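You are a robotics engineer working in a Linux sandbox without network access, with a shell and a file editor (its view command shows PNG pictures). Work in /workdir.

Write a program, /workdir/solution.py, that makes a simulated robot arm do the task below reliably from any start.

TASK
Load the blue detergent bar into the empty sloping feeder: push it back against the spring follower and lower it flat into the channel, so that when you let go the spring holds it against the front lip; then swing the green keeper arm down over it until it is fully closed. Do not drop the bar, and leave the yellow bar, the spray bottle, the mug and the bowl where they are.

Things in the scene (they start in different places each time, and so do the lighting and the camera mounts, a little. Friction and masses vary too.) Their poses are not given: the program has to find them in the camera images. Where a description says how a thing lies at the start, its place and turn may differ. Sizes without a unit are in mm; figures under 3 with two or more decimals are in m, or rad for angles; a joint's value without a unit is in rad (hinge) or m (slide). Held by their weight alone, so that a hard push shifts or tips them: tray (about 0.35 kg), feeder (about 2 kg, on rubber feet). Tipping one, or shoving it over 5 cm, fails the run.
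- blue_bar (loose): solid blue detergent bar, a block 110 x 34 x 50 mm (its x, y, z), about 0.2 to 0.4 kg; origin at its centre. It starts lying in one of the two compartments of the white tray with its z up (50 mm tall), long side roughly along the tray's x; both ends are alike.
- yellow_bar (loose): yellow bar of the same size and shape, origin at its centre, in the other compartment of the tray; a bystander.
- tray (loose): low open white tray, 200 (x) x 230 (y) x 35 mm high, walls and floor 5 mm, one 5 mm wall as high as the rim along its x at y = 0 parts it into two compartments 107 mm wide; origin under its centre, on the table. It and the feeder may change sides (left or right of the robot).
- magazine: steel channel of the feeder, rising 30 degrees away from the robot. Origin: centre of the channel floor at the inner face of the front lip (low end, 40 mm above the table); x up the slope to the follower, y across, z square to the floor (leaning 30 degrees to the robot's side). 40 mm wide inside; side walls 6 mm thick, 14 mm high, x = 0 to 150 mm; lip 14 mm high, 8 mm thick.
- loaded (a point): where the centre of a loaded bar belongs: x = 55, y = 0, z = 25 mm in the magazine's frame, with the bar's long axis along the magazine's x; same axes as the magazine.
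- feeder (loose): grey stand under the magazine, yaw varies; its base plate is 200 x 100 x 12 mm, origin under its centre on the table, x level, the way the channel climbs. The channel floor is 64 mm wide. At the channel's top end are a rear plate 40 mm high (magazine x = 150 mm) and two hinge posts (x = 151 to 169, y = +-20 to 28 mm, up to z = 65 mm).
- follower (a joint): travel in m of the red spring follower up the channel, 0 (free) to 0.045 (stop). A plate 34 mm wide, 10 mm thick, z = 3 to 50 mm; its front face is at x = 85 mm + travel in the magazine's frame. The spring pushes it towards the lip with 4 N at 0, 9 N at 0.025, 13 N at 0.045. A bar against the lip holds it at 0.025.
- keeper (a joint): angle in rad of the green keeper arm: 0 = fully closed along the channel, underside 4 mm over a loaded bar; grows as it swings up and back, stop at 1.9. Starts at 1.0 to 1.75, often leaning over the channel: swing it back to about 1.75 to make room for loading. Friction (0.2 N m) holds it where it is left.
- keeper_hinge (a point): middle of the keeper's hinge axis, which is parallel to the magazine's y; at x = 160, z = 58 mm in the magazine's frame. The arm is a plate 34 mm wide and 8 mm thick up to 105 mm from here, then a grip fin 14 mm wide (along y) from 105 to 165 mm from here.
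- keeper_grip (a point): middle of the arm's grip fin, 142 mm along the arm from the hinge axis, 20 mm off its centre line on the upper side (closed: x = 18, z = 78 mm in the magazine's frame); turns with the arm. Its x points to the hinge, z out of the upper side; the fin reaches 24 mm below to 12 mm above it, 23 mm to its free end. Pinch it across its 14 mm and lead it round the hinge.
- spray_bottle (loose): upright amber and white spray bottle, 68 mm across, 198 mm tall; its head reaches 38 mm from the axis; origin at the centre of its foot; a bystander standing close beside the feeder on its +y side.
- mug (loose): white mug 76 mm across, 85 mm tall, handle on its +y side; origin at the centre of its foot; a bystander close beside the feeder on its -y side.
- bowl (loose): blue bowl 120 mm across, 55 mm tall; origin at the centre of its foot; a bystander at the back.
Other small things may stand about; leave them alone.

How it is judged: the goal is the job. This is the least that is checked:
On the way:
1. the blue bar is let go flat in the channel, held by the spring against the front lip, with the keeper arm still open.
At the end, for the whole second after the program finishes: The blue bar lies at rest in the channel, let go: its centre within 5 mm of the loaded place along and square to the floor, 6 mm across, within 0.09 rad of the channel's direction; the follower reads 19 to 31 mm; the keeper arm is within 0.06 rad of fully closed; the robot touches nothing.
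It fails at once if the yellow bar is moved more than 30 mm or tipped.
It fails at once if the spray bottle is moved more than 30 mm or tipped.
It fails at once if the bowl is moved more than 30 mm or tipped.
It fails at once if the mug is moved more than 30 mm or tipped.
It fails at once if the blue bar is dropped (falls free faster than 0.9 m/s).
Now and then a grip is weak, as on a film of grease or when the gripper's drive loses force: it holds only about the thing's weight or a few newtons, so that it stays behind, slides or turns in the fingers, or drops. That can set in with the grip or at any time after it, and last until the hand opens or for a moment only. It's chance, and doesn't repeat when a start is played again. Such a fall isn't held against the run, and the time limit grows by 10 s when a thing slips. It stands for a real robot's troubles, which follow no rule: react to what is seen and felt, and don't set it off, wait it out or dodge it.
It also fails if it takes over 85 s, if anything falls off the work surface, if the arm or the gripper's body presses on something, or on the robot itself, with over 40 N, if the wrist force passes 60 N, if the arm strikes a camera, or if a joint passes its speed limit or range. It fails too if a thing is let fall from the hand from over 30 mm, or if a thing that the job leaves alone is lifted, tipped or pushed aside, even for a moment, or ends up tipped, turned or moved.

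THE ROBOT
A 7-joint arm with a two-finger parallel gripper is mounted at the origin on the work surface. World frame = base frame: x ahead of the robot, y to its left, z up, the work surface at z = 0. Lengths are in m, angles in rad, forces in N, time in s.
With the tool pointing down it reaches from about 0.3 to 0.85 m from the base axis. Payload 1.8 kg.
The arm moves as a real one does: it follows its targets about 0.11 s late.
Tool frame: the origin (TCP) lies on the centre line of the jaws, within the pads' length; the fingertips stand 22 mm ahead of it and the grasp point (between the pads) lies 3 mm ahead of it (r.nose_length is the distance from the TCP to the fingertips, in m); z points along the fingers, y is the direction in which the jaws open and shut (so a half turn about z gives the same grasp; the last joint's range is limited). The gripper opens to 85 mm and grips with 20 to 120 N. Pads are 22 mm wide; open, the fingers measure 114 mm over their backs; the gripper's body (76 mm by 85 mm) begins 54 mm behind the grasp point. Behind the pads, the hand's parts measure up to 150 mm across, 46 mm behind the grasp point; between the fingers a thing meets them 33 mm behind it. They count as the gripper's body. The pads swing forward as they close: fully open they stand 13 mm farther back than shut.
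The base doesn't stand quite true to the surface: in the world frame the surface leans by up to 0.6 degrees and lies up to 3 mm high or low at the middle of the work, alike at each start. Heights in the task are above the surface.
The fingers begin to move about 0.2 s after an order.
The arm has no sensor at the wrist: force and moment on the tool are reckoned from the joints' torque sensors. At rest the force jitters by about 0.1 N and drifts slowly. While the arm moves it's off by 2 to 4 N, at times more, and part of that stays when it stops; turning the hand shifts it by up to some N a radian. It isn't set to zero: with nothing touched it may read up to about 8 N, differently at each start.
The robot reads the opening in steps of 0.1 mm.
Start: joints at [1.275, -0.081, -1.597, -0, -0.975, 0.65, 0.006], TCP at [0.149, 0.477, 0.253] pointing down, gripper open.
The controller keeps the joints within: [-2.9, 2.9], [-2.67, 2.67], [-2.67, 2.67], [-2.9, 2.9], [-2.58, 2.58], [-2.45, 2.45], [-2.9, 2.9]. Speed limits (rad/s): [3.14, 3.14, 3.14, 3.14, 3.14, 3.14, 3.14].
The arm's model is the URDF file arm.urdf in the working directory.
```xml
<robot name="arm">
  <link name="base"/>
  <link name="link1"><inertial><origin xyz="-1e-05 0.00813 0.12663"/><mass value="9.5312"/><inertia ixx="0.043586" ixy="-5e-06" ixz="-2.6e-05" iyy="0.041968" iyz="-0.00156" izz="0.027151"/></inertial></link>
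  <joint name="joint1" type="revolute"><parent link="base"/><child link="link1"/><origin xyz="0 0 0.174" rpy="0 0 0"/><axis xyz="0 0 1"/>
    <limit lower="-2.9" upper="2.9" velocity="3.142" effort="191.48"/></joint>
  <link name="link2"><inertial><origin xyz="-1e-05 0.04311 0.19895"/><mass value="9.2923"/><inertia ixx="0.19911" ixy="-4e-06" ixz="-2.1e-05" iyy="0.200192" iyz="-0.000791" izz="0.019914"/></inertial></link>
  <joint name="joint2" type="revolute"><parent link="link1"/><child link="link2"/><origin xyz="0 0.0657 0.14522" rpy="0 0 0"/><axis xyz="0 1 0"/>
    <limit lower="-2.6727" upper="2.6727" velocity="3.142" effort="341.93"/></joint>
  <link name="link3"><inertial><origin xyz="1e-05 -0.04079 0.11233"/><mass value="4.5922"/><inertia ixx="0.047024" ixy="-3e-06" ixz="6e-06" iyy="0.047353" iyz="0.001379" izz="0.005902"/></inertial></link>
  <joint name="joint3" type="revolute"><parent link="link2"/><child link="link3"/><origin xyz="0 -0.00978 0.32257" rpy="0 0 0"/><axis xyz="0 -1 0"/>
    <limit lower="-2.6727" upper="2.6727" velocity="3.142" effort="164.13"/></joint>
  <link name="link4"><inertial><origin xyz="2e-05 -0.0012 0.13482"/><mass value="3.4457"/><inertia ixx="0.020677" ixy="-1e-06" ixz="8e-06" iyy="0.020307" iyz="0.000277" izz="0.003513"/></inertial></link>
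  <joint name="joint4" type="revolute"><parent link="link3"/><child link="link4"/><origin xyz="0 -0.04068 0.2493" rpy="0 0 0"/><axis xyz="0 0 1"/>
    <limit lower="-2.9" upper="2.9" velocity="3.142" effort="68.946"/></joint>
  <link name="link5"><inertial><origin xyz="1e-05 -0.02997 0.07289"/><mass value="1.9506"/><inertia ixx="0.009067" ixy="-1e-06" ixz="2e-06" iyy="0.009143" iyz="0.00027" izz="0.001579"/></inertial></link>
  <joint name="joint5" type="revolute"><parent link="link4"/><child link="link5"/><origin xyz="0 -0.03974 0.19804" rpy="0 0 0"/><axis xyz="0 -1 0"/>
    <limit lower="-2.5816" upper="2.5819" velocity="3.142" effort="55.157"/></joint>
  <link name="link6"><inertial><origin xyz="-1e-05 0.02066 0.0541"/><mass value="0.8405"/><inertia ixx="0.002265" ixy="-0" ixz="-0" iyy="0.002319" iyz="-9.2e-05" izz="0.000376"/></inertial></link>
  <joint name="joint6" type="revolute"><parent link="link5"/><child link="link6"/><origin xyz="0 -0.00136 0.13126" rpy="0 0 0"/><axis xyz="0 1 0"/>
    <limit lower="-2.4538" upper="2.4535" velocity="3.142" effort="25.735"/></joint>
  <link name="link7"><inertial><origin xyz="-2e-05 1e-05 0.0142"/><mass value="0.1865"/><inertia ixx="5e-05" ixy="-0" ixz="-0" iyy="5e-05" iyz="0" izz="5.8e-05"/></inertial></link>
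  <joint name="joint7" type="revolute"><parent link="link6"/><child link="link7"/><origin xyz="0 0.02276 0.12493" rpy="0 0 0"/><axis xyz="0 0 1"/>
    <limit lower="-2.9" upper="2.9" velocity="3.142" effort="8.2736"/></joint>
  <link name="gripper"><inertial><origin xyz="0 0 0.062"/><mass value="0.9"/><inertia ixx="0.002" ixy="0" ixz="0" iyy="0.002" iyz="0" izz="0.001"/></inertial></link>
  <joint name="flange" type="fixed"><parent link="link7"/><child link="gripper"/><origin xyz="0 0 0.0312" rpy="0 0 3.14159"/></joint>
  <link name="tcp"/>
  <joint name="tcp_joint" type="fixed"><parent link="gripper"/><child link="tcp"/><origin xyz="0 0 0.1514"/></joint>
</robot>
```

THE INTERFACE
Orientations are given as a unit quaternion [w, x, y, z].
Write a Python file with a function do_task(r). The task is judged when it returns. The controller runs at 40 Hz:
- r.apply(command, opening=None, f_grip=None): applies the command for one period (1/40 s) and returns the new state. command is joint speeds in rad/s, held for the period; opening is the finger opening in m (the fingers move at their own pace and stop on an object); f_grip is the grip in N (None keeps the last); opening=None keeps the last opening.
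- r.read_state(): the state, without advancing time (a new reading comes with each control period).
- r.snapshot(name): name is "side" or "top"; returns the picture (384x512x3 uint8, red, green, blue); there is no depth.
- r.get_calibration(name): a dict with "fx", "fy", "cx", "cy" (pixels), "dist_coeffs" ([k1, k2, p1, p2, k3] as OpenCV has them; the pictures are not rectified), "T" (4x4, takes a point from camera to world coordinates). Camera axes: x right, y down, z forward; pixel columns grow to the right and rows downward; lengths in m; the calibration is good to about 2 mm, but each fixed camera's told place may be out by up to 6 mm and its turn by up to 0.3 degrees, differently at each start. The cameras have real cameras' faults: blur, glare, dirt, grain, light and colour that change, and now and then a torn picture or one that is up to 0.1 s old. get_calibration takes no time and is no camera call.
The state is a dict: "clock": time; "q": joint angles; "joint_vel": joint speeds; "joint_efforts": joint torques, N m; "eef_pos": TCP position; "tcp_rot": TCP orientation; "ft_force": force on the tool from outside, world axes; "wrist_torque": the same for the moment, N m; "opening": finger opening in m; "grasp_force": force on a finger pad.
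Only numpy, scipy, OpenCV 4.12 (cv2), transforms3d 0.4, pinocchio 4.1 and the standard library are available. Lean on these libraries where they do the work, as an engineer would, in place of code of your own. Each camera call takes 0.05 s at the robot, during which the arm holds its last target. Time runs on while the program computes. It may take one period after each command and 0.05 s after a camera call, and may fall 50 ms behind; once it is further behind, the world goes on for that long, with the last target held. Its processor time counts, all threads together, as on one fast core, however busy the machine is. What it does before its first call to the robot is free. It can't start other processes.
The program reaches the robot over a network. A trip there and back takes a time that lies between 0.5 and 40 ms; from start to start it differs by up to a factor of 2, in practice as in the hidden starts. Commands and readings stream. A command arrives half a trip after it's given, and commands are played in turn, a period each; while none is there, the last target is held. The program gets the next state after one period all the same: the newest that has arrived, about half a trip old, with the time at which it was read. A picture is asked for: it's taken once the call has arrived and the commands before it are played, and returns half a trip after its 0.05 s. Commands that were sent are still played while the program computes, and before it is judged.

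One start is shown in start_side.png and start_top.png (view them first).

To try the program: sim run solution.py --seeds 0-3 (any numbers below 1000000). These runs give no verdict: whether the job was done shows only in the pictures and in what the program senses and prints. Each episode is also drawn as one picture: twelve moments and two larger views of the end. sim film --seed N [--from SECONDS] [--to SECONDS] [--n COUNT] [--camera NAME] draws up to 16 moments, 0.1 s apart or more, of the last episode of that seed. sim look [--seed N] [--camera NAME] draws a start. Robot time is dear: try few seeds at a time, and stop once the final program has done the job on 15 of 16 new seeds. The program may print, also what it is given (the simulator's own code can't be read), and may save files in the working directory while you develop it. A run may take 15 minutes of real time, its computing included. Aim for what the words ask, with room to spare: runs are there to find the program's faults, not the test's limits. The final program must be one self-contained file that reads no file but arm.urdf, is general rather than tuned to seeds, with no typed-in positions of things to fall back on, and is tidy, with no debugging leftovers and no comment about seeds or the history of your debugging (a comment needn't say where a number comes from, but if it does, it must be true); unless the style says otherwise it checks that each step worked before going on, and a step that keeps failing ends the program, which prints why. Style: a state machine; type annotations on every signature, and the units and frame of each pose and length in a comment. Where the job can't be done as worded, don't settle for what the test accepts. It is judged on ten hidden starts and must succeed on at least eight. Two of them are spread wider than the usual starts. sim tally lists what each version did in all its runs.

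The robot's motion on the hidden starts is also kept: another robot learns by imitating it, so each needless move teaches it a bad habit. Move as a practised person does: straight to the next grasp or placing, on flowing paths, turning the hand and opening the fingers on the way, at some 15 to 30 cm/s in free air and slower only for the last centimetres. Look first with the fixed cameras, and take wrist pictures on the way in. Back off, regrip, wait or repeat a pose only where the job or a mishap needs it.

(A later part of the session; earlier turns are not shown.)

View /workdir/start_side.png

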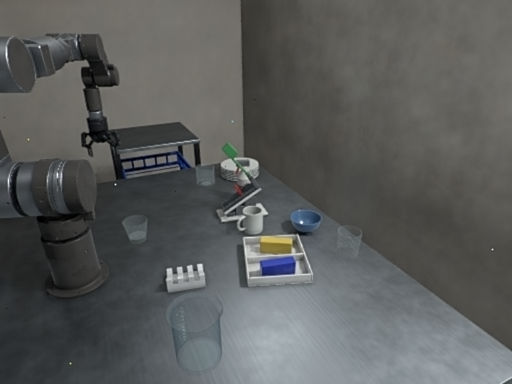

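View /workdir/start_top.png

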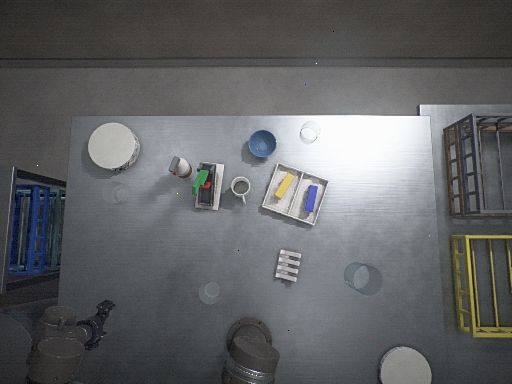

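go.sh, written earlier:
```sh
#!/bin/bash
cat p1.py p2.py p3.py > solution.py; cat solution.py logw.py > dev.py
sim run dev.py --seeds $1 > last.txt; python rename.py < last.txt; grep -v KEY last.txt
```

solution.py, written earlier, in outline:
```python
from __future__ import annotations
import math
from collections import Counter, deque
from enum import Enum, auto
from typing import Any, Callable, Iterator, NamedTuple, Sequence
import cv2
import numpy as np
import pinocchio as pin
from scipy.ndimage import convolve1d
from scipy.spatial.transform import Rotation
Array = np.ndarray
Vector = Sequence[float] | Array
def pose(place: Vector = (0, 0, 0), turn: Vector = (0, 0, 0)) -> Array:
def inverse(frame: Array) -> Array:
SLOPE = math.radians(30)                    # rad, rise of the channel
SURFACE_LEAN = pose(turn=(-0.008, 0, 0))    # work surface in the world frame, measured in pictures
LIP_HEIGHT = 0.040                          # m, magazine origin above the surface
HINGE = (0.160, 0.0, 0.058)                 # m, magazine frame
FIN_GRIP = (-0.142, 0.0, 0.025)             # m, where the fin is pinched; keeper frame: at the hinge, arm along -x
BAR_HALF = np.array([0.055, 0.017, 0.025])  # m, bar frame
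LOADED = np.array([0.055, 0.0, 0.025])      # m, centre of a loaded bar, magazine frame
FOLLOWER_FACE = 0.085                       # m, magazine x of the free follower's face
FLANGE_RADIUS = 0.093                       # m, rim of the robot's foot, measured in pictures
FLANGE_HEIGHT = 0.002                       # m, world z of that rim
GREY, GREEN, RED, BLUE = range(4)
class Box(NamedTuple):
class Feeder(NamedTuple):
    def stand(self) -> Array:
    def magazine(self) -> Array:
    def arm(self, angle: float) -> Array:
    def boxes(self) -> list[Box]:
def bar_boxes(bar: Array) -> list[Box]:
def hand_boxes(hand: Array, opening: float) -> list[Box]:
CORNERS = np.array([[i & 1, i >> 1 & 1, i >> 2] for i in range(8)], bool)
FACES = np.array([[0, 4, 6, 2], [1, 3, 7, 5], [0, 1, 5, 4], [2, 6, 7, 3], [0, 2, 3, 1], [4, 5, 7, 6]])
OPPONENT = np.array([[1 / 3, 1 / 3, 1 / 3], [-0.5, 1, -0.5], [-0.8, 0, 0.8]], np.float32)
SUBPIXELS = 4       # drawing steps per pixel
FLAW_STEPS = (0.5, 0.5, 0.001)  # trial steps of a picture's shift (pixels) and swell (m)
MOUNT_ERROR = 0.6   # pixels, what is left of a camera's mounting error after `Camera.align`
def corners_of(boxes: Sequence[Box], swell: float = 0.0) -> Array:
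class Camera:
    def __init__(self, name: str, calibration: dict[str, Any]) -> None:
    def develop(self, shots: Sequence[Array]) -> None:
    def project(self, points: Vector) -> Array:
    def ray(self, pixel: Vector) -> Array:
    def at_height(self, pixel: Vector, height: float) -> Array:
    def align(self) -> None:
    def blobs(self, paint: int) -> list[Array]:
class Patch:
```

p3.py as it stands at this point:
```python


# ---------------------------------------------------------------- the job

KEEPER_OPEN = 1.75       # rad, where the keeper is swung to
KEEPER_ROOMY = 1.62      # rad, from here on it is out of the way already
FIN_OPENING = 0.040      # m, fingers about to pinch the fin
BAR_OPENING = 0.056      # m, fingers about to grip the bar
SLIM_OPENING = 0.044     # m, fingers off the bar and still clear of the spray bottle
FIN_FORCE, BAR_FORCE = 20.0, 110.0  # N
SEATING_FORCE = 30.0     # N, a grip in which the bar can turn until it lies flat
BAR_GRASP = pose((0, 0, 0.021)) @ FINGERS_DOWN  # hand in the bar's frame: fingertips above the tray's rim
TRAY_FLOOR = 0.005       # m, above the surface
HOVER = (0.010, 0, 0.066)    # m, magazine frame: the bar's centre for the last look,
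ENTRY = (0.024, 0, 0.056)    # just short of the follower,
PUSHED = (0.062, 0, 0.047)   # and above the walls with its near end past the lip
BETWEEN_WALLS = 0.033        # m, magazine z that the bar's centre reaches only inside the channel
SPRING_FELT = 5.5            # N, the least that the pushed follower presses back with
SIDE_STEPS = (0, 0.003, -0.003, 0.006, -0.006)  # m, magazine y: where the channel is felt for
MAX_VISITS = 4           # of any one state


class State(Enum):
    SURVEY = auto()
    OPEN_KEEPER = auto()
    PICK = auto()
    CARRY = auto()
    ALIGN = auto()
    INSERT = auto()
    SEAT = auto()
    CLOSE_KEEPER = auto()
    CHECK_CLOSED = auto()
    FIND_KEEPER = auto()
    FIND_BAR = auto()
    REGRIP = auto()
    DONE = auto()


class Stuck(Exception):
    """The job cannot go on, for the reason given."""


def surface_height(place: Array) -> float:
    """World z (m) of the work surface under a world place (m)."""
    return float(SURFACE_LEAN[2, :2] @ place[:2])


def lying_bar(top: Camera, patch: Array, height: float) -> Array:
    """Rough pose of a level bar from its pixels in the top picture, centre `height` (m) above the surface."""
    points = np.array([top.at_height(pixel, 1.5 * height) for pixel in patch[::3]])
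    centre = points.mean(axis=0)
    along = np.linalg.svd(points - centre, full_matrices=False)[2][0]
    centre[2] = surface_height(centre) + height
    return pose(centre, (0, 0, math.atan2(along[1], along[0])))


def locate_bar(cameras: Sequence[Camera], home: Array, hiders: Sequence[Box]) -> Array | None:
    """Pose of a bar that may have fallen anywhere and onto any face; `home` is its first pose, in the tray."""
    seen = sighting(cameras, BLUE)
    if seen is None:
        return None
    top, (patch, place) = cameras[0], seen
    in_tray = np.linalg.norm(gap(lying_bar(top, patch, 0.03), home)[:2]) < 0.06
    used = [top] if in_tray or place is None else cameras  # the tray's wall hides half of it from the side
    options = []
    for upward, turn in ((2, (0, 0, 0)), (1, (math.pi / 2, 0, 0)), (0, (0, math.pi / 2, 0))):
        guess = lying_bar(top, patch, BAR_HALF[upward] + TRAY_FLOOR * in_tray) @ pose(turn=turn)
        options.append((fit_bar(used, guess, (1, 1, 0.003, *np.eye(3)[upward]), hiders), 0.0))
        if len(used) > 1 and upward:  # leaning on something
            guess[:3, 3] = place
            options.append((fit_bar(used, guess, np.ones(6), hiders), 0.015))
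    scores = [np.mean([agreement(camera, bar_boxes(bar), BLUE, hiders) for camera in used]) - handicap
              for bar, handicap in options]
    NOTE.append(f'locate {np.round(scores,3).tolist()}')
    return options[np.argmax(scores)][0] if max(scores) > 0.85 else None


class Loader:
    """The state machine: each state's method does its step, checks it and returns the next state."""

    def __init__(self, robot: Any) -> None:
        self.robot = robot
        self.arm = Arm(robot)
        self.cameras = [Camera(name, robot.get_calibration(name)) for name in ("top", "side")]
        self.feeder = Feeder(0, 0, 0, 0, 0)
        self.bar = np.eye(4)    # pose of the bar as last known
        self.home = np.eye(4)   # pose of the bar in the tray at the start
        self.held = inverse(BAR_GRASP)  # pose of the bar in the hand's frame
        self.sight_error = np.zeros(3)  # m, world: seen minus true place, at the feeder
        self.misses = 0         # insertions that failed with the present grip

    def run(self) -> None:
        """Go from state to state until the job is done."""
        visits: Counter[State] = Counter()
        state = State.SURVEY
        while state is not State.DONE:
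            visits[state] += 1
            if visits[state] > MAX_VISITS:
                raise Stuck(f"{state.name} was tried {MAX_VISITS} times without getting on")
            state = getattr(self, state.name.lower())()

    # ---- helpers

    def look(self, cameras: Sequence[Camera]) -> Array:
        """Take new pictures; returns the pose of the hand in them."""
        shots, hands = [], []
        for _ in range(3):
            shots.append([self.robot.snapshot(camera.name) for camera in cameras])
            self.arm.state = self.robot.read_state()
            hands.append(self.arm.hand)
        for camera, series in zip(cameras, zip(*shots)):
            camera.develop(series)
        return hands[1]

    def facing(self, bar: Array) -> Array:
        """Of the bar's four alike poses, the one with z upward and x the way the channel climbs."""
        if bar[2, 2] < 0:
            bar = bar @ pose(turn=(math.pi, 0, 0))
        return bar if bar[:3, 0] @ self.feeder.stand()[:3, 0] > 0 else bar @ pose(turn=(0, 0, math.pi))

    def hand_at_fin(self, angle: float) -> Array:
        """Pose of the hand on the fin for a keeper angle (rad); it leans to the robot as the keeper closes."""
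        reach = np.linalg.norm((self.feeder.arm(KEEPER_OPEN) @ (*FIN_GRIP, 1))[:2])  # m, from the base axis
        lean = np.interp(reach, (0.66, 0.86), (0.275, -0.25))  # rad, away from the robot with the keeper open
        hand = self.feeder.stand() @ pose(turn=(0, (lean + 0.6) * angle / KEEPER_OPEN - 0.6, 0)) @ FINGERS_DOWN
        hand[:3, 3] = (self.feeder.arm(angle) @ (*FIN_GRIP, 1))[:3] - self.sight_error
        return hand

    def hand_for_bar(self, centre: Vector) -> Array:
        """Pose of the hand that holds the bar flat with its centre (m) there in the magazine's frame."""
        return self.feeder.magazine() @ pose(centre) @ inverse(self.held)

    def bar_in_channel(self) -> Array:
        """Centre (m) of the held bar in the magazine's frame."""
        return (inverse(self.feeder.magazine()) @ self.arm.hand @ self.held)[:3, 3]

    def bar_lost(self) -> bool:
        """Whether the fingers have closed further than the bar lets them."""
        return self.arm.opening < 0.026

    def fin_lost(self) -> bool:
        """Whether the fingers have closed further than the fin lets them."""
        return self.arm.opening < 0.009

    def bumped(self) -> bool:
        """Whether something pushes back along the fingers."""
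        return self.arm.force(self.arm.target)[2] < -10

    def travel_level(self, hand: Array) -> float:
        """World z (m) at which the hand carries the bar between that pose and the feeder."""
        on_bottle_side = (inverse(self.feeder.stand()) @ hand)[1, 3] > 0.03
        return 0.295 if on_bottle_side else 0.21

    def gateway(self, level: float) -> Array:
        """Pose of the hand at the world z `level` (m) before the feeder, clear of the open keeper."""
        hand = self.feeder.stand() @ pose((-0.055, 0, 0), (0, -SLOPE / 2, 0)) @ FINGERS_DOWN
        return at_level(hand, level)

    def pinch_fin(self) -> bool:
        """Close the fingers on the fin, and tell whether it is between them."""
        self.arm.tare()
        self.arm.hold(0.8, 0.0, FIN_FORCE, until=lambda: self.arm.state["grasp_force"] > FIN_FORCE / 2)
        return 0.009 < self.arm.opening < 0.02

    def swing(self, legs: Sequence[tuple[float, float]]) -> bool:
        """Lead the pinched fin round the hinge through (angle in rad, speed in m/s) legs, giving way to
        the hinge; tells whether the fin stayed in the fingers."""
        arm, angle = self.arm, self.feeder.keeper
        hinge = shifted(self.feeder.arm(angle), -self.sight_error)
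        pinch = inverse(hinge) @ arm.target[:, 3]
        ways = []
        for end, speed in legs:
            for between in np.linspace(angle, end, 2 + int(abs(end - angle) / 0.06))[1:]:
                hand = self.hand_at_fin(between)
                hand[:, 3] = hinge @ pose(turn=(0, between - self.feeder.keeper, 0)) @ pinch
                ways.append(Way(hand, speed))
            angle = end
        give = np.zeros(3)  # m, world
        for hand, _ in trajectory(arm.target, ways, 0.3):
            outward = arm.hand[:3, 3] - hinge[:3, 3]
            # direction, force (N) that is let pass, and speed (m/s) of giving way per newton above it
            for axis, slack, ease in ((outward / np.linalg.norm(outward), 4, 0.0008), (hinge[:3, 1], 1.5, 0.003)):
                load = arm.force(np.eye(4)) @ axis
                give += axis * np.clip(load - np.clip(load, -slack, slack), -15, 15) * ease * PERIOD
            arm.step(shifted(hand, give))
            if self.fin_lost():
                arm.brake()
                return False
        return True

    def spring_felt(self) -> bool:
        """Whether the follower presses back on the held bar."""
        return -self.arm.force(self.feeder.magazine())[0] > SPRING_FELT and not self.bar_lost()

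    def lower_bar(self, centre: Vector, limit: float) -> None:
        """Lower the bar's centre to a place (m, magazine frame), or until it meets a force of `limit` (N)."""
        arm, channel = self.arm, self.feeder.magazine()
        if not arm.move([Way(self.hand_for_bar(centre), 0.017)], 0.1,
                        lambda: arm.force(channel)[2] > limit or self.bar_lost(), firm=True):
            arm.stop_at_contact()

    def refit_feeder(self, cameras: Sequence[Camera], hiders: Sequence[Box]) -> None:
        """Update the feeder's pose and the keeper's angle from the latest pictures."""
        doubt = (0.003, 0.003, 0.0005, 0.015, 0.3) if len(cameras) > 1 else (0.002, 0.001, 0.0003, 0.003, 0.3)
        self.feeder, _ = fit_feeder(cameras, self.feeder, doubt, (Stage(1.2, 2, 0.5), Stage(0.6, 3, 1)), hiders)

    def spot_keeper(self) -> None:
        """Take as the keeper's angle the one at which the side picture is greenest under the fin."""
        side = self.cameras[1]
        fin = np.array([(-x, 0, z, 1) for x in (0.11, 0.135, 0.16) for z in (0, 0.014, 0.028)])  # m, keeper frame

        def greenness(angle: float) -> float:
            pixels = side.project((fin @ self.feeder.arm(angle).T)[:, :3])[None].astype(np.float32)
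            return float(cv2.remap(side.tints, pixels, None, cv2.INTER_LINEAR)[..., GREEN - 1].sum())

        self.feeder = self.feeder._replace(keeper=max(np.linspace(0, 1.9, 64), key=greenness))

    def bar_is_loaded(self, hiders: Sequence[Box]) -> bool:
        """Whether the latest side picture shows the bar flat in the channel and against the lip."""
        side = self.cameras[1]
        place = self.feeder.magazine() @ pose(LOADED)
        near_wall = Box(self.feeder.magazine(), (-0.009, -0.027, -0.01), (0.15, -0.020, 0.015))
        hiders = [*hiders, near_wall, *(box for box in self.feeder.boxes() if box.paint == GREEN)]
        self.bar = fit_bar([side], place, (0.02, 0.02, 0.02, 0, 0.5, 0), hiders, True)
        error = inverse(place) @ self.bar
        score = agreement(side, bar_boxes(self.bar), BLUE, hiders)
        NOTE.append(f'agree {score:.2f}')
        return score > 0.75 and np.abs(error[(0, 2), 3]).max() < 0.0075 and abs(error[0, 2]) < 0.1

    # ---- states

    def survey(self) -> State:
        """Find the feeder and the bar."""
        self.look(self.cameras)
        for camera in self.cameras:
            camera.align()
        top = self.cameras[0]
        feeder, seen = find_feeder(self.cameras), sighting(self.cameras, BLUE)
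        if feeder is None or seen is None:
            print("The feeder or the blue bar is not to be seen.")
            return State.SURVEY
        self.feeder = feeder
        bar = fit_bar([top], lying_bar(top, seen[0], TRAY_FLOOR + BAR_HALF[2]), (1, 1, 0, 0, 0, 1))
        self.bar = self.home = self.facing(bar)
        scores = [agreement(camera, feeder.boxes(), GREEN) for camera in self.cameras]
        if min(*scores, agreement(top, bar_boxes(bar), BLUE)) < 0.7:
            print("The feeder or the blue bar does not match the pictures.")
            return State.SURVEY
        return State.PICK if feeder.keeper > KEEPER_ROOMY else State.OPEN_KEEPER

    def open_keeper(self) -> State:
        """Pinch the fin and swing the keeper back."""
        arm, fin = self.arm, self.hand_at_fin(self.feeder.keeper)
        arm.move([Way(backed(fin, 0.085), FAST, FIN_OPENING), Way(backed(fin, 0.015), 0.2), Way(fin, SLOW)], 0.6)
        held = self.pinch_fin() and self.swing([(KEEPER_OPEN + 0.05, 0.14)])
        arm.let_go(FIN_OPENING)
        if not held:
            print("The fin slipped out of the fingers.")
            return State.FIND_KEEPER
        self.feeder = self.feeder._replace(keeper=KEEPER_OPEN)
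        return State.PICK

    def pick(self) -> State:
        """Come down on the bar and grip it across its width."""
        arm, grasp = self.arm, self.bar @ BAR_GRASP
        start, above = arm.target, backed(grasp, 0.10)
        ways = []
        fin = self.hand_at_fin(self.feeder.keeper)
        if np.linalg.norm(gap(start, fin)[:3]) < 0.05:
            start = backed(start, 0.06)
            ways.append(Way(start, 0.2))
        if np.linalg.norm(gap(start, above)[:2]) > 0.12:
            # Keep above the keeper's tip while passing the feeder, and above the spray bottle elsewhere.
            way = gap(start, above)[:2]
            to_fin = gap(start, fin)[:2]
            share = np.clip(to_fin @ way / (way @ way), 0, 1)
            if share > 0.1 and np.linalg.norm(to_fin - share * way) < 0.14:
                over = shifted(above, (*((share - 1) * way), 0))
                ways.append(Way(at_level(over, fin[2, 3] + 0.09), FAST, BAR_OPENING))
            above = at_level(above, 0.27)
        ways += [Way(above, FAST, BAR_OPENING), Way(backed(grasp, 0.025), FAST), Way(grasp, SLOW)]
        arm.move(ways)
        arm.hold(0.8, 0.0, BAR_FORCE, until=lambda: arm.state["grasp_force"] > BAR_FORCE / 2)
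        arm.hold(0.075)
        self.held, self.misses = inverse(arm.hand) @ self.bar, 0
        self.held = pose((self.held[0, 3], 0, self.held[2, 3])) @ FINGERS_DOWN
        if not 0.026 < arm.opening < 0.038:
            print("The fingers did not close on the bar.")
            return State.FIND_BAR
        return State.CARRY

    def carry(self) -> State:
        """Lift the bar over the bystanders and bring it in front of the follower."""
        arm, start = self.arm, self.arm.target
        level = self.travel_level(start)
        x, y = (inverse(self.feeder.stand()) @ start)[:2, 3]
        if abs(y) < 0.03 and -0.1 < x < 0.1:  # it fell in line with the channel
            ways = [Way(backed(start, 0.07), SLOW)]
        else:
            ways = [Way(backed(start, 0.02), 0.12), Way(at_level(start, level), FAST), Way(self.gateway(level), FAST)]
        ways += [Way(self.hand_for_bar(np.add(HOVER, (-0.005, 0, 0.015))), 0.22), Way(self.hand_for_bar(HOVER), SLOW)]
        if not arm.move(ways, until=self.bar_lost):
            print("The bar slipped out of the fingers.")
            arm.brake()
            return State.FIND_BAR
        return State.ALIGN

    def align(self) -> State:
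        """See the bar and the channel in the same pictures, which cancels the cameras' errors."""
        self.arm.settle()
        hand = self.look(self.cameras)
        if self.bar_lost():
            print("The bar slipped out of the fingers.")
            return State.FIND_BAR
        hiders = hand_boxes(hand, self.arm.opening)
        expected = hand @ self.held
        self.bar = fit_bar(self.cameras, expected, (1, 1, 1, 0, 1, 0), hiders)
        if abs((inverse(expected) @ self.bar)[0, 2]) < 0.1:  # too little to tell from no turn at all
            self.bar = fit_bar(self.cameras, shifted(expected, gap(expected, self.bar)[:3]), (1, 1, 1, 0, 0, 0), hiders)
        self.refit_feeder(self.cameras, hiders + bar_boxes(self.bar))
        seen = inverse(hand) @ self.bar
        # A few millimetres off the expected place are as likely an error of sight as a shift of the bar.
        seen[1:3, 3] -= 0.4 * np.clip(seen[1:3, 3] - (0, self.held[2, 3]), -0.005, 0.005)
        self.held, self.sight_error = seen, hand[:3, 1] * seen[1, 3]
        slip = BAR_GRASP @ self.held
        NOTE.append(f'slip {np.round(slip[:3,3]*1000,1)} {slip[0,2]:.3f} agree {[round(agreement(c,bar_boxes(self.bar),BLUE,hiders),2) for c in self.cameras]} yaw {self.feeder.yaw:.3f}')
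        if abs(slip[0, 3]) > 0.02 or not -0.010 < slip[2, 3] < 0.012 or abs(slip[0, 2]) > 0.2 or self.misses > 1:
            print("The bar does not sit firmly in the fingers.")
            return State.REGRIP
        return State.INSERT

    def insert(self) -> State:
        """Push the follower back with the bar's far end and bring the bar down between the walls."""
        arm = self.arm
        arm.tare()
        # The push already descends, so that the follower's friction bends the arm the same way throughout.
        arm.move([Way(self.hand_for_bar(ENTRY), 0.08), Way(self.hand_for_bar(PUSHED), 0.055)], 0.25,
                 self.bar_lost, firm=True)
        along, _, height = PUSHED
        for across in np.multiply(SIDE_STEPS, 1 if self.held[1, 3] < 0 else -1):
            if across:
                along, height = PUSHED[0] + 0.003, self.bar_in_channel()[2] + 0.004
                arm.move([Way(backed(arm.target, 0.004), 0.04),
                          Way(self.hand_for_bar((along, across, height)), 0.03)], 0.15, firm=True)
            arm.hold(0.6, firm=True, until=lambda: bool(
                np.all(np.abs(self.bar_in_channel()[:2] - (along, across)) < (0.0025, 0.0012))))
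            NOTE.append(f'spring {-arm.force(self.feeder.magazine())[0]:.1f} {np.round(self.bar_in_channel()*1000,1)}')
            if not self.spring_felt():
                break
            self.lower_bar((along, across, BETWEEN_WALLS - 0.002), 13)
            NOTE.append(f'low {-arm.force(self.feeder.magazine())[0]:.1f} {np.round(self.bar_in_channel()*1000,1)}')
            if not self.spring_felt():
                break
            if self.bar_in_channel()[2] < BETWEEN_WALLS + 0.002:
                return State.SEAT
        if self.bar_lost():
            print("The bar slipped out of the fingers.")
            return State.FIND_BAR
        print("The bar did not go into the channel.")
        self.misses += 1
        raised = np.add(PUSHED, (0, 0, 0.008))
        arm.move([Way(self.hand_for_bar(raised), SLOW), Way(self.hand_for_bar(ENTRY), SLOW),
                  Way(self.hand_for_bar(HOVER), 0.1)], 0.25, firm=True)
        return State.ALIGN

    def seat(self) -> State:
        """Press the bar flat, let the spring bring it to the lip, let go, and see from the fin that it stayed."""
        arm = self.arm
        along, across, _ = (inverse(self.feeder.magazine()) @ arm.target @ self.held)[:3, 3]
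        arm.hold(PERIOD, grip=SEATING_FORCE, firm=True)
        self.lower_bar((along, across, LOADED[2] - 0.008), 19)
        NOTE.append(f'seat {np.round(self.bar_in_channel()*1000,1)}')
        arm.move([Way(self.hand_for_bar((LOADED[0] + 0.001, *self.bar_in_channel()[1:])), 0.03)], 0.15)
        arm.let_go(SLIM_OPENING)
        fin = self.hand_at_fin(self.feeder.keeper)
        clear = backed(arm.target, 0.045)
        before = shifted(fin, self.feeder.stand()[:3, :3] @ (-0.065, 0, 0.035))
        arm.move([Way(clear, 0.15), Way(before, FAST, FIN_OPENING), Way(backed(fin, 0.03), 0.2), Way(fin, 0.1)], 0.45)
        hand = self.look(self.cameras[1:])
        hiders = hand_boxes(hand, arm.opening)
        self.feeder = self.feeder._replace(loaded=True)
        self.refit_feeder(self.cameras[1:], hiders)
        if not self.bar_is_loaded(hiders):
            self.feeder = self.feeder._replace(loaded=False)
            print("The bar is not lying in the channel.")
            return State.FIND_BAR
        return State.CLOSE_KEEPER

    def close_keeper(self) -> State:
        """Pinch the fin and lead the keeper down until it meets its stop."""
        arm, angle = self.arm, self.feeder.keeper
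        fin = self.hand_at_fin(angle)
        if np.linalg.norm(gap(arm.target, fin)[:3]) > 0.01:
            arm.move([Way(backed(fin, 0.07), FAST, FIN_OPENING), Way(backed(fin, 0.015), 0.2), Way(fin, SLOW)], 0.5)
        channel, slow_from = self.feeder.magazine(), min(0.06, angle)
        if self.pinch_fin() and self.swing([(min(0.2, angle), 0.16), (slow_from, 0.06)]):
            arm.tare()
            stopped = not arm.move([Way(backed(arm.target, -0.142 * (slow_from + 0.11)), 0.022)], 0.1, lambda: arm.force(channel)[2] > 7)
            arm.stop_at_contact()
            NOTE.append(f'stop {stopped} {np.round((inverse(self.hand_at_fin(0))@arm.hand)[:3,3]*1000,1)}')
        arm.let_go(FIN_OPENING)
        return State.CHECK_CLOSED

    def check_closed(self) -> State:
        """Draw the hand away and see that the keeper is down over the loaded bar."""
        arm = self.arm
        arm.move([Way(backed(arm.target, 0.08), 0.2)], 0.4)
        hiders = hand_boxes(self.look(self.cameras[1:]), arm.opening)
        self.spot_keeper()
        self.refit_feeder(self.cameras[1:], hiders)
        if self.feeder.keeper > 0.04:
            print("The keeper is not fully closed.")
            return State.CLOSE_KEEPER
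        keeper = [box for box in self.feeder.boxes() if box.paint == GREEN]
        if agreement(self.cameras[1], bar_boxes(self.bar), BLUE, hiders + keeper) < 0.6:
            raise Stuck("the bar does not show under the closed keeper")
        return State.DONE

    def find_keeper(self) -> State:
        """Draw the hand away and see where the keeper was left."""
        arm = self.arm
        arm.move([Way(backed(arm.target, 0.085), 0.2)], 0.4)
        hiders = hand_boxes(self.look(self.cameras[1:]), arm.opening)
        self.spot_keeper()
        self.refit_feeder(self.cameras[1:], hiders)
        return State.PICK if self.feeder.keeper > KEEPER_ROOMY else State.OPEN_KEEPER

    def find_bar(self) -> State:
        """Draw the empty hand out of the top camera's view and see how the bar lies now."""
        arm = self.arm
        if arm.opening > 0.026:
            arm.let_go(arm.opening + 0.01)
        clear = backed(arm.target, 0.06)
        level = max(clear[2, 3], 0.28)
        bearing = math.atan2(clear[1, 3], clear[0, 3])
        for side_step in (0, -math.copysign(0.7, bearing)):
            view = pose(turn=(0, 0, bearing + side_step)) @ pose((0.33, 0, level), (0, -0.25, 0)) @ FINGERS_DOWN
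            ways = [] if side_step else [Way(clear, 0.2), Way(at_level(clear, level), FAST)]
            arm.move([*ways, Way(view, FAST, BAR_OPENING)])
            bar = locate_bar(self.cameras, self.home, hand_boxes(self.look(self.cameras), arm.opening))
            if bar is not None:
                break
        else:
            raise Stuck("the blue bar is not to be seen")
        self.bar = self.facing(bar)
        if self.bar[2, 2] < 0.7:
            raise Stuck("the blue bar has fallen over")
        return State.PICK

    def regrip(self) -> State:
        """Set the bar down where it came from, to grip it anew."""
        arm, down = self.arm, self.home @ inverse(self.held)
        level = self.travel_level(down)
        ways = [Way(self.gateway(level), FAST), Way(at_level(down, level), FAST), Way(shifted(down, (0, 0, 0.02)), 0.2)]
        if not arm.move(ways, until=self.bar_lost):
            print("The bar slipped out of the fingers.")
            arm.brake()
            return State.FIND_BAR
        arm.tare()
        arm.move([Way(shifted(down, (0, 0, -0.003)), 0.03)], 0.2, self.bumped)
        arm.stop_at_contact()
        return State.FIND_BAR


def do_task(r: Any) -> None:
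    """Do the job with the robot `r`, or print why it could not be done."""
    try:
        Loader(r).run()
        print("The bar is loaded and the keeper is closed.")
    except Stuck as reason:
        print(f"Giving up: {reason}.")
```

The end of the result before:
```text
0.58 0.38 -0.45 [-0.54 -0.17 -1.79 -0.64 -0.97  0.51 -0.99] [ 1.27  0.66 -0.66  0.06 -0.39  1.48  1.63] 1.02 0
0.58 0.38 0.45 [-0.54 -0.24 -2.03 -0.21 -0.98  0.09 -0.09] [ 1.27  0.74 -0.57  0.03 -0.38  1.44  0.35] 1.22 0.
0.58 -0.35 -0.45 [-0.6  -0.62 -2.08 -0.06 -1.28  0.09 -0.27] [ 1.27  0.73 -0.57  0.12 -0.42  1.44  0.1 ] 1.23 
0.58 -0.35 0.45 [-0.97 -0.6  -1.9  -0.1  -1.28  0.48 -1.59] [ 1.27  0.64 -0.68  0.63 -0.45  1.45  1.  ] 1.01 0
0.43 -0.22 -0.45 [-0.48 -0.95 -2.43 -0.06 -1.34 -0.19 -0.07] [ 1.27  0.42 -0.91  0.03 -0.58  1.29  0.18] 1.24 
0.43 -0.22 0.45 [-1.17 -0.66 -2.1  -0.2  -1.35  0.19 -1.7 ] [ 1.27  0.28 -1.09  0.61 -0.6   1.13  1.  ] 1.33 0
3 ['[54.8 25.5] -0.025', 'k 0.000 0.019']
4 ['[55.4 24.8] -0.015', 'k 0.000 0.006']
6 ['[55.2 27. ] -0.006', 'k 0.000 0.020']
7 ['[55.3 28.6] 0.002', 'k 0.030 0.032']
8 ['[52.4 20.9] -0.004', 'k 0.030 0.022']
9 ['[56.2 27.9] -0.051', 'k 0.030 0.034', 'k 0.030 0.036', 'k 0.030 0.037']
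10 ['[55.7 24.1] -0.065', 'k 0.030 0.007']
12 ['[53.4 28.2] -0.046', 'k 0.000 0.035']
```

```bash
cd /workdir; python - <<'E'
def sub(a,b,new):
    global s
    i=s.index(a); j=s.index(b,i); s=s[:i]+new+s[j:]
def rep(a,b):
    global s
    assert a in s,a; s=s.replace(a,b)
s=open('p3.py').read()
sub("        channel, slow_from =","        arm.let_go(FIN_OPENING)\n        return State.CHECK",'''        channel, self.stop_felt = self.feeder.magazine(), False
        if self.pinch_fin() and self.swing([(min(0.2, angle), 0.16), (min(0.06, angle), 0.06)]):
            arm.tare()
            met = not arm.move([Way(backed(arm.target, -0.024), 0.02)], 0.1, lambda: arm.force(channel)[2] > 7)
            arm.stop_at_contact()
            depth = (inverse(self.hand_at_fin(0)) @ arm.hand)[2, 3]  # m past the closed pose
            self.stop_felt = met and depth < 0.011  # deeper than that, the fingertips meet the bar
            NOTE.append(f'stop {met} {depth*1000:.1f}')
''')
rep("self.feeder.keeper > 0.04:","self.feeder.keeper > (0.07 if self.stop_felt else 0.03):  # the picture alone is good to 0.04 rad")
rep("        self.misses = 0         #","        self.stop_felt = False  # whether the keeper was felt to meet its stop\n        self.misses = 0         #")
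open('p3.py','w').write(s)
E
cat > brief.sh <<'E'
grep -v -e '>CARRY' -e 'carry>ALIGN' -e drawn -e printed -e 'open_keeper>PICK' -e KEY -e 'The bar is loaded' last.txt | sed -e 's/peaks (forces.*limit)://' -e '/survey>\|insert>\|close_keeper>\|check_closed>/s/bar \[[^]]*\] \[[^]]*\]//' -e 's/  */ /g'
E
./go.sh 12-23 >/dev/null; bash brief.sh
```

```text
seed 12: ran (40.28 s, 1.07 s of it while the program computed)
 {'wrist_N': 33.02, 'joint_speed': 0.45}
 0.9 survey>OPEN_KEEPER k=1.30 
 15.5 align>INSERT k=1.75 bar [18.3 -2.1 69. ] [-0.2 -0. -0.4] slip [ 6.9 -1.3 1.2] 0.000 agree [0.99, 0.98] yaw -0.222
 The bar did not go into the channel.
 26.1 insert>ALIGN k=1.75 spring 10.4 [61.2 -1.2 46.6] low 12.2 [63.6 4.1 38.7] spring 11.0 [64.8 -1.9 41.6] low 11.3 [64.9 -6.3 35.9] spring 9.9 [65.6 -0.5 40.3] low 13.7 [65. 9.2 35.9] spring 9.7 [65.8 -4.4 40.9] low 12.3 [63.1 -9.3 35.9] spring 9.3 [64.3 4.9 39. ] low 10.5 [65. 10.7 36. ]
 27.4 align>INSERT k=1.76 bar [ 2.6 0.2 68.7] [-0.1 0. 0.1] slip [ 4.6 -1.4 1.6] -0.000 agree [1.0, 0.98] yaw -0.224
 29.8 insert>SEAT k=1.76 spring 11.0 [60. 0.6 47.1] low 12.0 [62.6 1.8 32.6]
 33.7 seat>CLOSE_KEEPER k=1.76 bar [54.2 0. 31.4] [ 0. -0.2 -0. ] seat [61.9 1.2 26.5] agree 0.97
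 37.7 close_keeper>CHECK_CLOSED k=1.76 stop True 2.7
 38.9 check_closed>DONE k=0.04 
seed 13: ran (39.48 s, 1.36 s of it while the program computed)
 {'wrist_N': 31.23, 'joint_speed': 0.59}
 0.9 survey>PICK k=1.73 
 10.9 align>INSERT k=1.72 bar [12.9 -0.5 70.2] [0.4 6.9 0.8] slip [2.9 0.3 1.8] 0.120 agree [0.95, 0.87] yaw -0.177
 13.8 insert>SEAT k=1.72 spring 12.6 [61.5 -1.9 46.3] low 11.9 [63.2 2.5 34.2]
 The bar is not lying in the channel.
 17.4 seat>FIND_BAR k=1.70 bar [53.7 0. 34.3] [ 0. -7.5 -0. ] seat [64.1 2.6 33.6] agree 0.95
 20.6 find_bar>PICK k=1.70 bar [55.1 6.9 34.3] [19.8 0.3 0.6] locate [0.504, 0.903, 0.461, 0.905, 0.59]
 27.0 align>INSERT k=1.72 bar [ 5.9 0.5 57.8] [-0. 0. -0.1] slip [-3.7 -0.1 -7. ] 0.000 agree [0.96, 0.89] yaw -0.175
 29.4 insert>SEAT k=1.72 spring 10.0 [59.9 -0.8 46.5] low 11.7 [61.7 0.4 32.3]
 33.0 seat>CLOSE_KEEPER k=1.70 bar [55.2 0. 26.6] [-0. -1.4 0. ] seat [64. 0.7 30. ] agree 0.94
 36.9 close_keeper>CHECK_CLOSED k=1.70 stop True 5.1
 38.1 check_closed>DONE k=0.03 
seed 14: ran (26.48 s, 0.81 s of it while the program computed)
 {'wrist_N': 34.44, 'joint_speed': 0.52}
 0.8 survey>OPEN_KEEPER k=1.10 
 13.7 align>INSERT k=1.74 bar [11.2 2.6 67.6] [-0.2 0. -0.4] slip [0.5 1.2 0.3] 0.000 agree [0.99, 0.98] yaw 0.257
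 16.3 insert>SEAT k=1.74 spring 11.3 [59.7 -0.2 46.4] low 11.4 [62. 1. 32.2]
 20.1 seat>CLOSE_KEEPER k=1.76 bar [52.9 0. 28.3] [ 0. 1.1 -0. ] seat [62.3 0.1 25.9] agree 0.99
 24.0 close_keeper>CHECK_CLOSED k=1.76 stop True 4.7
 25.2 check_closed>DONE k=0.02 
seed 15: ran (29.57 s, 1.03 s of it while the program computed)
 {'wrist_N': 25.82, 'joint_speed': 0.51}
 1.0 survey>OPEN_KEEPER k=1.20 
 16.5 align>INSERT k=1.73 bar [11.8 1.2 65.7] [-0.1 0. -0.2] slip [ 1.6 0.5 -0.9] -0.000 agree [0.97, 0.99] yaw -0.316
 19.2 insert>SEAT k=1.73 spring 11.0 [59.6 0.9 46.4] low 11.3 [62.2 -0.9 32.2]
 23.2 seat>CLOSE_KEEPER k=1.72 bar [55.7 0. 24.8] [-0. 0.2 -0. ] seat [64.6 -0.1 23.6] agree 0.98
 27.1 close_keeper>CHECK_CLOSED k=1.72 stop True 8.5
 28.3 check_closed>DONE k=0.01 
seed 16: ran (27.23 s, 0.76 s of it while the program computed)
 {'wrist_N': 32.52, 'joint_speed': 0.5}
 0.9 survey>OPEN_KEEPER k=1.51 
 14.3 align>INSERT k=1.75 bar [12.4 -1.3 65.7] [-0.2 0. -0.3] slip [ 1.6 -0.7 -1. ] -0.000 agree [0.99, 0.98] yaw -0.103
 16.6 insert>SEAT k=1.75 spring 13.2 [60.1 -0.9 46.2] low 12.4 [62.3 1. 32.2]
 20.8 seat>CLOSE_KEEPER k=1.76 bar [54.9 0. 26. ] [-0. 2.8 -0. ] seat [64.7 0.4 21.6] agree 0.99
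 24.7 close_keeper>CHECK_CLOSED k=1.76 stop True 12.7
 25.9 check_closed>DONE k=0.02 
seed 17: ran (29.0 s, 1.01 s of it while the program computed)
 {'wrist_N': 32.36, 'joint_speed': 0.56}
 1.0 survey>OPEN_KEEPER k=1.27 
 15.7 align>INSERT k=1.75 bar [ 8.8 0.8 64.9] [0.1 0. 0. ] slip [-1.7 0.8 -1.3] 0.000 agree [0.99, 0.98] yaw -0.099
 18.6 insert>SEAT k=1.75 spring 10.6 [60.1 1.4 46.1] low 9.9 [62.9 -1.7 32.4]
 22.6 seat>CLOSE_KEEPER k=1.77 bar [55.9 0. 26.5] [ 0. -0.1 0. ] seat [62.8 0.2 24.3] agree 0.99
 26.5 close_keeper>CHECK_CLOSED k=1.77 stop True 10.1
 27.7 check_closed>DONE k=0.02 
seed 18: ran (26.35 s, 0.8 s of it while the program computed)
 {'wrist_N': 24.41, 'joint_speed': 0.44}
 0.9 survey>OPEN_KEEPER k=1.46 
 13.6 align>INSERT k=1.75 bar [10. -2.1 68.2] [-0. 0. -0.] slip [-1. -1.2 0.5] 0.000 agree [0.97, 0.99] yaw -0.286
 16.0 insert>SEAT k=1.75 spring 12.0 [60.2 0.2 47. ] low 11.8 [61.7 0.1 32.1]
 19.8 seat>CLOSE_KEEPER k=1.73 bar [55.2 -0. 29.6] [ 0. -1.3 -0. ] seat [63.5 0.6 25.6] agree 0.98
 23.9 close_keeper>CHECK_CLOSED k=1.73 stop True 6.6
 25.0 check_closed>DONE k=0.05 
seed 19: ran (27.39 s, 0.72 s of it while the program computed)
 {'wrist_N': 29.72, 'joint_speed': 0.4}
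 0.8 survey>OPEN_KEEPER k=1.28 
 14.1 align>INSERT k=1.75 bar [10.7 -0.6 69.5] [0.2 0. 0.4] slip [-0.6 0.4 0.9] 0.000 agree [1.0, 0.97] yaw -0.325
 17.0 insert>SEAT k=1.75 spring 11.3 [61.9 2.3 47.3] low 12.1 [62.6 -2. 32.6]
 20.8 seat>CLOSE_KEEPER k=1.73 bar [54.3 0. 30.8] [-0. -0.9 0. ] seat [62.5 -0.4 26.3] agree 0.97
 25.0 close_keeper>CHECK_CLOSED k=1.73 stop True 6.5
 26.1 check_closed>DONE k=0.03 
seed 20: ran (24.32 s, 0.78 s of it while the program computed)
 {'wrist_N': 26.33, 'joint_speed': 0.47}
 0.9 survey>PICK k=1.69 
 10.8 align>INSERT k=1.69 bar [10.1 2.6 67.9] [-0.3 0. -0.4] slip [-0.4 1.2 0.1] -0.000 agree [0.97, 0.98] yaw 0.035
 13.5 insert>SEAT k=1.69 spring 11.2 [60.4 -1.1 45.9] low 10.9 [63.1 1.8 32.5]
 17.6 seat>CLOSE_KEEPER k=1.69 bar [57.1 0. 25.9] [-0. -1.4 0. ] seat [63.4 -0.4 20.5] agree 1.00
 21.8 close_keeper>CHECK_CLOSED k=1.69 stop True 14.4
 23.0 check_closed>DONE k=0.02 
seed 21: ran (29.38 s, 1.1 s of it while the program computed)
 {'wrist_N': 34.51, 'joint_speed': 0.55}
 1.0 survey>OPEN_KEEPER k=1.33 
 16.8 align>INSERT k=1.75 bar [11.4 0.9 65.8] [-0.2 0. -0.4] slip [ 0.5 0.1 -1. ] 0.000 agree [0.99, 0.97] yaw -0.290
 19.2 insert>SEAT k=1.75 spring 11.1 [59.6 0.9 46.3] low 11.1 [62.5 -0.9 32.3]
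 23.0 seat>CLOSE_KEEPER k=1.76 bar [56.5 0. 24.8] [ 0. -1.3 -0. ] seat [62.5 -0.1 26.5] agree 0.96
 26.9 close_keeper>CHECK_CLOSED k=1.76 stop True 5.0
 28.1 check_closed>DONE k=0.01 
seed 22: ran (26.57 s, 0.8 s of it while the program computed)
 {'wrist_N': 32.57, 'joint_speed': 0.59}
 0.9 survey>OPEN_KEEPER k=1.60 
 14.1 align>INSERT k=1.76 bar [13.9 0.3 67.2] [-0.4 0. -0.6] slip [ 3.3 -0.4 0.1] -0.000 agree [0.98, 0.99] yaw 0.106
 16.4 insert>SEAT k=1.76 spring 8.7 [59.7 -0.9 46.2] low 9.4 [61.9 0.4 32. ]
 20.2 seat>CLOSE_KEEPER k=1.76 bar [55.5 0. 25.6] [0. 0.9 0. ] seat [62.3 0.4 27.7] agree 0.99
 24.1 close_keeper>CHECK_CLOSED k=1.76 stop True 4.5
 25.2 check_closed>DONE k=0.03 
seed 23: ran (34.67 s, 1.12 s of it while the program computed)
 {'wrist_N': 31.45, 'joint_speed': 0.51}
 1.0 survey>OPEN_KEEPER k=1.48 
 18.0 align>INSERT k=1.75 bar [ 5.1 -0.7 66.5] [-0.2 0. -0.5] slip [-4.7 -1. -0.6] 0.000 agree [0.98, 0.99] yaw -0.272
 24.1 insert>SEAT k=1.75 spring 10.3 [60.1 1.4 46.2] low 12.7 [62.6 -2.3 37.3] spring 9.7 [64.6 -1.3 41.1] low 12.0 [65. -4. 36.2] spring 11.3 [67.6 0.3 41.1] low 8.8 [61.6 6.1 32.2]
 28.3 seat>CLOSE_KEEPER k=1.75 bar [56. -0. 24.] [ 0. -0.9 -0. ] seat [62.8 4.2 21.6] agree 0.98
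 32.2 close_keeper>CHECK_CLOSED k=1.75 stop True 10.6
 33.4 check_closed>DONE k=0.01 
12 run
```

```bash
cd /workdir; cat > t10.py <<'E'
import pickle,sys,solution
from solution import *
from multiprocessing import Pool
np.set_printoptions(suppress=True,precision=2,linewidth=200)
def seg(bar,n):
    e=np.linspace(-.055,.055,n+1); return [Box(bar,(a,-.017,-.025),(b,.017,.025),0,BLUE) for a,b in zip(e,e[1:])]
def job(s):
    L=pickle.load(open(f'log/s{s:03d}.pkl','rb')); cams=[Camera(n,L['cal'][n]) for n in('top','side')]; G={}
    for k,n,im in L['I']: G.setdefault(k,{}).setdefault(n,[]).append(im)
    for c in cams: c.develop(G[0][c.name][-3:]); c.align()
    f=find_feeder(cams)
    i=[m[1] for m in L['M']].index('align'); e=L['M'][i+1]; k=e[0]
    for c in cams: c.develop(G[k][c.name][:3])
    hand=e[4]; hb=hand_boxes(hand,.033); g=hand@inverse(BAR_GRASP); o=[]
    pl=lambda v:pose(v[:3]-g[:3,3])@g@pose(turn=v[3:])
    for n,st in ((1,(Stage(2,3,0),Stage(1,2,0),Stage(.7,4,.4))),(4,(Stage(2,3,0),Stage(1,2,0),Stage(.7,4,.4))),(4,(Stage(2,2,0),Stage(1.2,3,.1),Stage(.7,4,.1))),(5,(Stage(2,2,0),Stage(1.2,3,.3),Stage(.6,5,.3)))):
        v,_=fit(cams,lambda v:seg(pl(v),n),(*g[:3,3],0,0,0),(1,1,1,0,1,0),(.06,.03,.03),st,hb); e2=inverse(g)@pl(v); o+=[*e2[:3,3]*1000,e2[0,2]*100]
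    return o
O=np.array(Pool(4).map(job,range(24)))
for s,o in enumerate(O): print(s,np.round(o,1))
print(O.mean(0)); print(O.std(0))
E
OMP_NUM_THREADS=1 python t10.py
cat > t11.py <<'E'
import pickle,sys,solution
from solution import *
from multiprocessing import Pool
np.set_printoptions(suppress=True,precision=1,linewidth=200)
def job(s):
    L=pickle.load(open(f'log/s{s:03d}.pkl','rb')); cams=[Camera(n,L['cal'][n]) for n in('top','side')]; G={}
    for k,n,im in L['I']: G.setdefault(k,{}).setdefault(n,[]).append(im)
    for c in cams: c.develop(G[0][c.name][-3:]); c.align()
    f=find_feeder(cams); e=L['M'][-1]; f=Feeder(*e[2][:4],0,True); cams[1].develop(G[e[0]]['side'][:3]); hb=hand_boxes(e[4],.04)
    def sh(v):
        B=Feeder(*v[:3],f.yaw,0,True).boxes(); out=[]
        for i,b in enumerate(B):
            lo,hi=np.array(b.low,float),np.array(b.high,float)
            if b.layer==2: lo[2]+=v[3]; hi[2]+=v[4]
            if b.layer==0: lo[2]+=v[5]; hi[2]+=v[6]
            if i in(4,6): hi[2]+=v[7]
            out.append(b._replace(low=lo,high=hi))
        return out
    v,_=fit(cams[1:],sh,(*f[:3],0,0,0,0,0),(.004,.0001,.005,.004,.004,.004,.004,.004),[.002]*5,(Stage(1,4,0),Stage(.6,10,.7)),hb)
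    return [f.y*100,f.yaw*10,(v[2]-f.z)*1000,*v[3:]*1000]
O=np.array(Pool(4).map(job,[3,4]+list(range(6,11))+list(range(12,24)))); O=O[O[:,0].argsort()]; print(O); print(np.median(O,0))
E
OMP_NUM_THREADS=1 python t11.py
```

```text
0 [ 0.1 -2.2  0.8  0.6  0.1 -2.3  0.9  1.3 -0.  -1.9  1.   2.1 -0.1 -2.1  0.6  0.8]
1 [ 2.8  0.5  0.9 -1.4  1.8  1.2 -0.2  0.   3.1  0.7  0.  -3.7  2.7  1.  -1.2 -2.4]
2 [ 0.   1.3 -0.2 -0.5 -0.2  1.2 -0.4 -0.8 -0.   1.2 -0.3 -0.6 -0.1  1.3 -0.4 -0.6]
3 [ 2.5 -0.6  5.6 -3.2  1.2  0.4  3.5  0.4  0.7  0.8  2.9  3.8  1.1  1.   3.   5.9]
4 [-1.4 -3.2 -3.9  1.3 -0.5 -3.7 -4.1  1.  -0.5 -3.6 -4.2  0.6 -0.6 -3.7 -4.5  0.2]
5 [ 7.9 -3.8  2.4 -1.2  7.7 -2.8  1.8 -2.4  9.1 -3.8  3.  -3.9  8.9 -3.1  2.4 -3.5]
6 [ 2.1  3.3 -1.4  0.4  2.   3.2 -1.7 -1.1  1.9  3.2 -1.7 -1.3  1.9  3.3 -1.7 -1. ]
7 [-0.4  2.1  1.6 -1.6 -0.2  2.2  1.7 -1.9  1.   1.6  2.7 -3.8  0.1  1.9  2.1 -3.1]
8 [-0.8 -0.9 -0.6  0.4 -0.8 -1.2 -0.4  0.5 -0.7 -1.2 -0.2  0.8 -0.5 -1.1 -0.2 -0.6]
9 [ 6.  -2.5  4.6 -5.3  4.9 -1.5  1.5 -2.8  5.1 -1.5  1.4 -1.1  5.5 -1.6  1.4 -2. ]
10 [-1.5 -0.5  2.2  6.6 -2.6 -0.7  0.2  1.  -2.4 -0.8 -0.2 -0.  -2.5 -0.8 -0.3  0.1]
11 [-0.8  2.8 -1.7  3.6 -1.1  2.3 -2.4  2.6 -1.   2.4 -2.3  2.7 -1.1  2.4 -2.3  2.6]
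12 [ 7.  -2.5  2.6 -3.4  6.  -2.3  2.2 -4.   6.3 -2.6  2.6 -4.1  5.8 -2.5  2.7 -3.7]
13 [ 3.3  1.   4.6 17.2  4.5  1.2  4.  16.   1.4  0.7  1.5 -1.1  1.4  0.7  1.3 -1. ]
14 [ 0.9  1.8  1.3 -5.1  0.2  2.3 -0.2 -2.1  0.3  1.9  1.6 -4.   0.5  2.2  1.2 -2.4]
15 [ 1.7  0.5 -0.3  3.8  1.3  0.5 -0.9 -0.   1.4  0.6 -1.2 -1.6  1.2  0.5 -1.2 -1.3]
16 [ 1.8 -1.2 -1.2 -2.   1.2 -1.5 -0.5 -1.   1.3 -1.8 -0.  -0.7  1.2 -1.6 -0.4 -1.1]
17 [-1.8  1.2 -1.3  1.4 -2.1  1.1 -1.4  3.2 -2.1  1.2 -1.3  3.  -1.9  1.1 -1.4  3.1]
18 [-1.1 -2.2  1.7 -1.6  0.5 -1.9  1.8 -1.3  1.2 -2.2  2.6 -0.4  0.6 -2.   2.  -0.7]
19 [-0.2  0.5  2.5 -2.9 -1.2  0.8  2.3 -2.4 -1.   0.8  2.5 -2.  -1.3  0.7  2.6 -2.6]
20 [-0.4  2.2  0.7 -0.1 -1.2  2.3  1.1  1.1 -1.2  2.3  1.   0.7 -1.   2.4  1.5  0.8]
21 [ 0.5  0.2 -0.6  4.   0.   0.2 -1.2 -0.   0.1  0.1 -1.5 -0.1  0.   0.1 -1.4 -0.2]
22 [ 3.2 -0.8  0.8 -0.3  3.4 -0.3 -0.1 -0.1  3.2 -0.4  0.6  1.6  3.7 -0.3 -0.   0.5]
23 [-4.5 -1.9 -0.1  0.9 -4.5 -2.  -0.3  0.8 -4.2 -1.9 -0.5  0.8 -4.6 -2.  -0.4  0.6]
[ 1.12 -0.2   0.87  0.48  0.85 -0.05  0.3   0.33  0.96 -0.17  0.42 -0.52  0.88 -0.09  0.22 -0.48]
[2.85 1.92 2.18 4.48 2.74 1.87 1.83 3.66 2.82 1.89 1.84 2.25 2.83 1.89 1.81 2.15]
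[[-32.4  -2.5   0.3  -0.3  -1.4   1.7  -3.    0.6]
 [-29.6  -2.8   0.8  -1.3   1.6  -1.9  -8.5  -1.8]
 [-28.8  -2.7   0.3  -0.1   0.    0.5  -0.8   2.1]
 [-27.8  -2.9  -0.    0.3  -1.2  20.9  13.9   1.3]
 [-26.   -3.2   0.8  -1.    0.2   2.4  -1.6  -1.7]
 [-24.8  -1.    1.   -1.7   5.5   1.   -0.3   1.6]
 [-22.4   2.    0.3  -2.5   1.3  -0.8  -5.3  -3.9]
 [-12.3  -0.7   0.1  -0.5  -1.5   1.5  -1.2   2.3]
 [ 14.3   2.6   1.5  -3.6  -2.2  -0.4   3.   -2.4]
 [ 21.3   0.4   1.5  -1.   -0.2   0.8  -3.5  -2.6]
 [ 22.    2.1   3.2  -2.9   4.1   0.1   5.7   0.6]
 [ 23.7  -1.8   2.   -2.7  -1.5   1.5   5.4  -1.7]
 [ 23.9  -1.    1.3  -2.9  -0.   -1.5  -0.5  -2.6]
 [ 24.1   1.    1.3  -2.6   0.2   9.2   4.7  -1.3]
 [ 24.7  -2.2   0.7  -0.5  -0.7   2.9  -0.1  -1.7]
 [ 27.2   0.6   2.8  -4.5   0.2  -6.6 -11.9  -0.4]
 [ 33.4  -2.2   0.8  -0.5  -0.4   0.6  -2.8  -2.4]
 [ 34.2  -2.9   1.9  -0.2  -0.1  -0.3  -3.4  -3.4]
 [ 36.   -3.3   0.9  -1.1  -0.7  -0.4  -0.8  -4. ]]
[21.3 -1.8  0.9 -1.1 -0.1  0.6 -0.8 -1.7]
```

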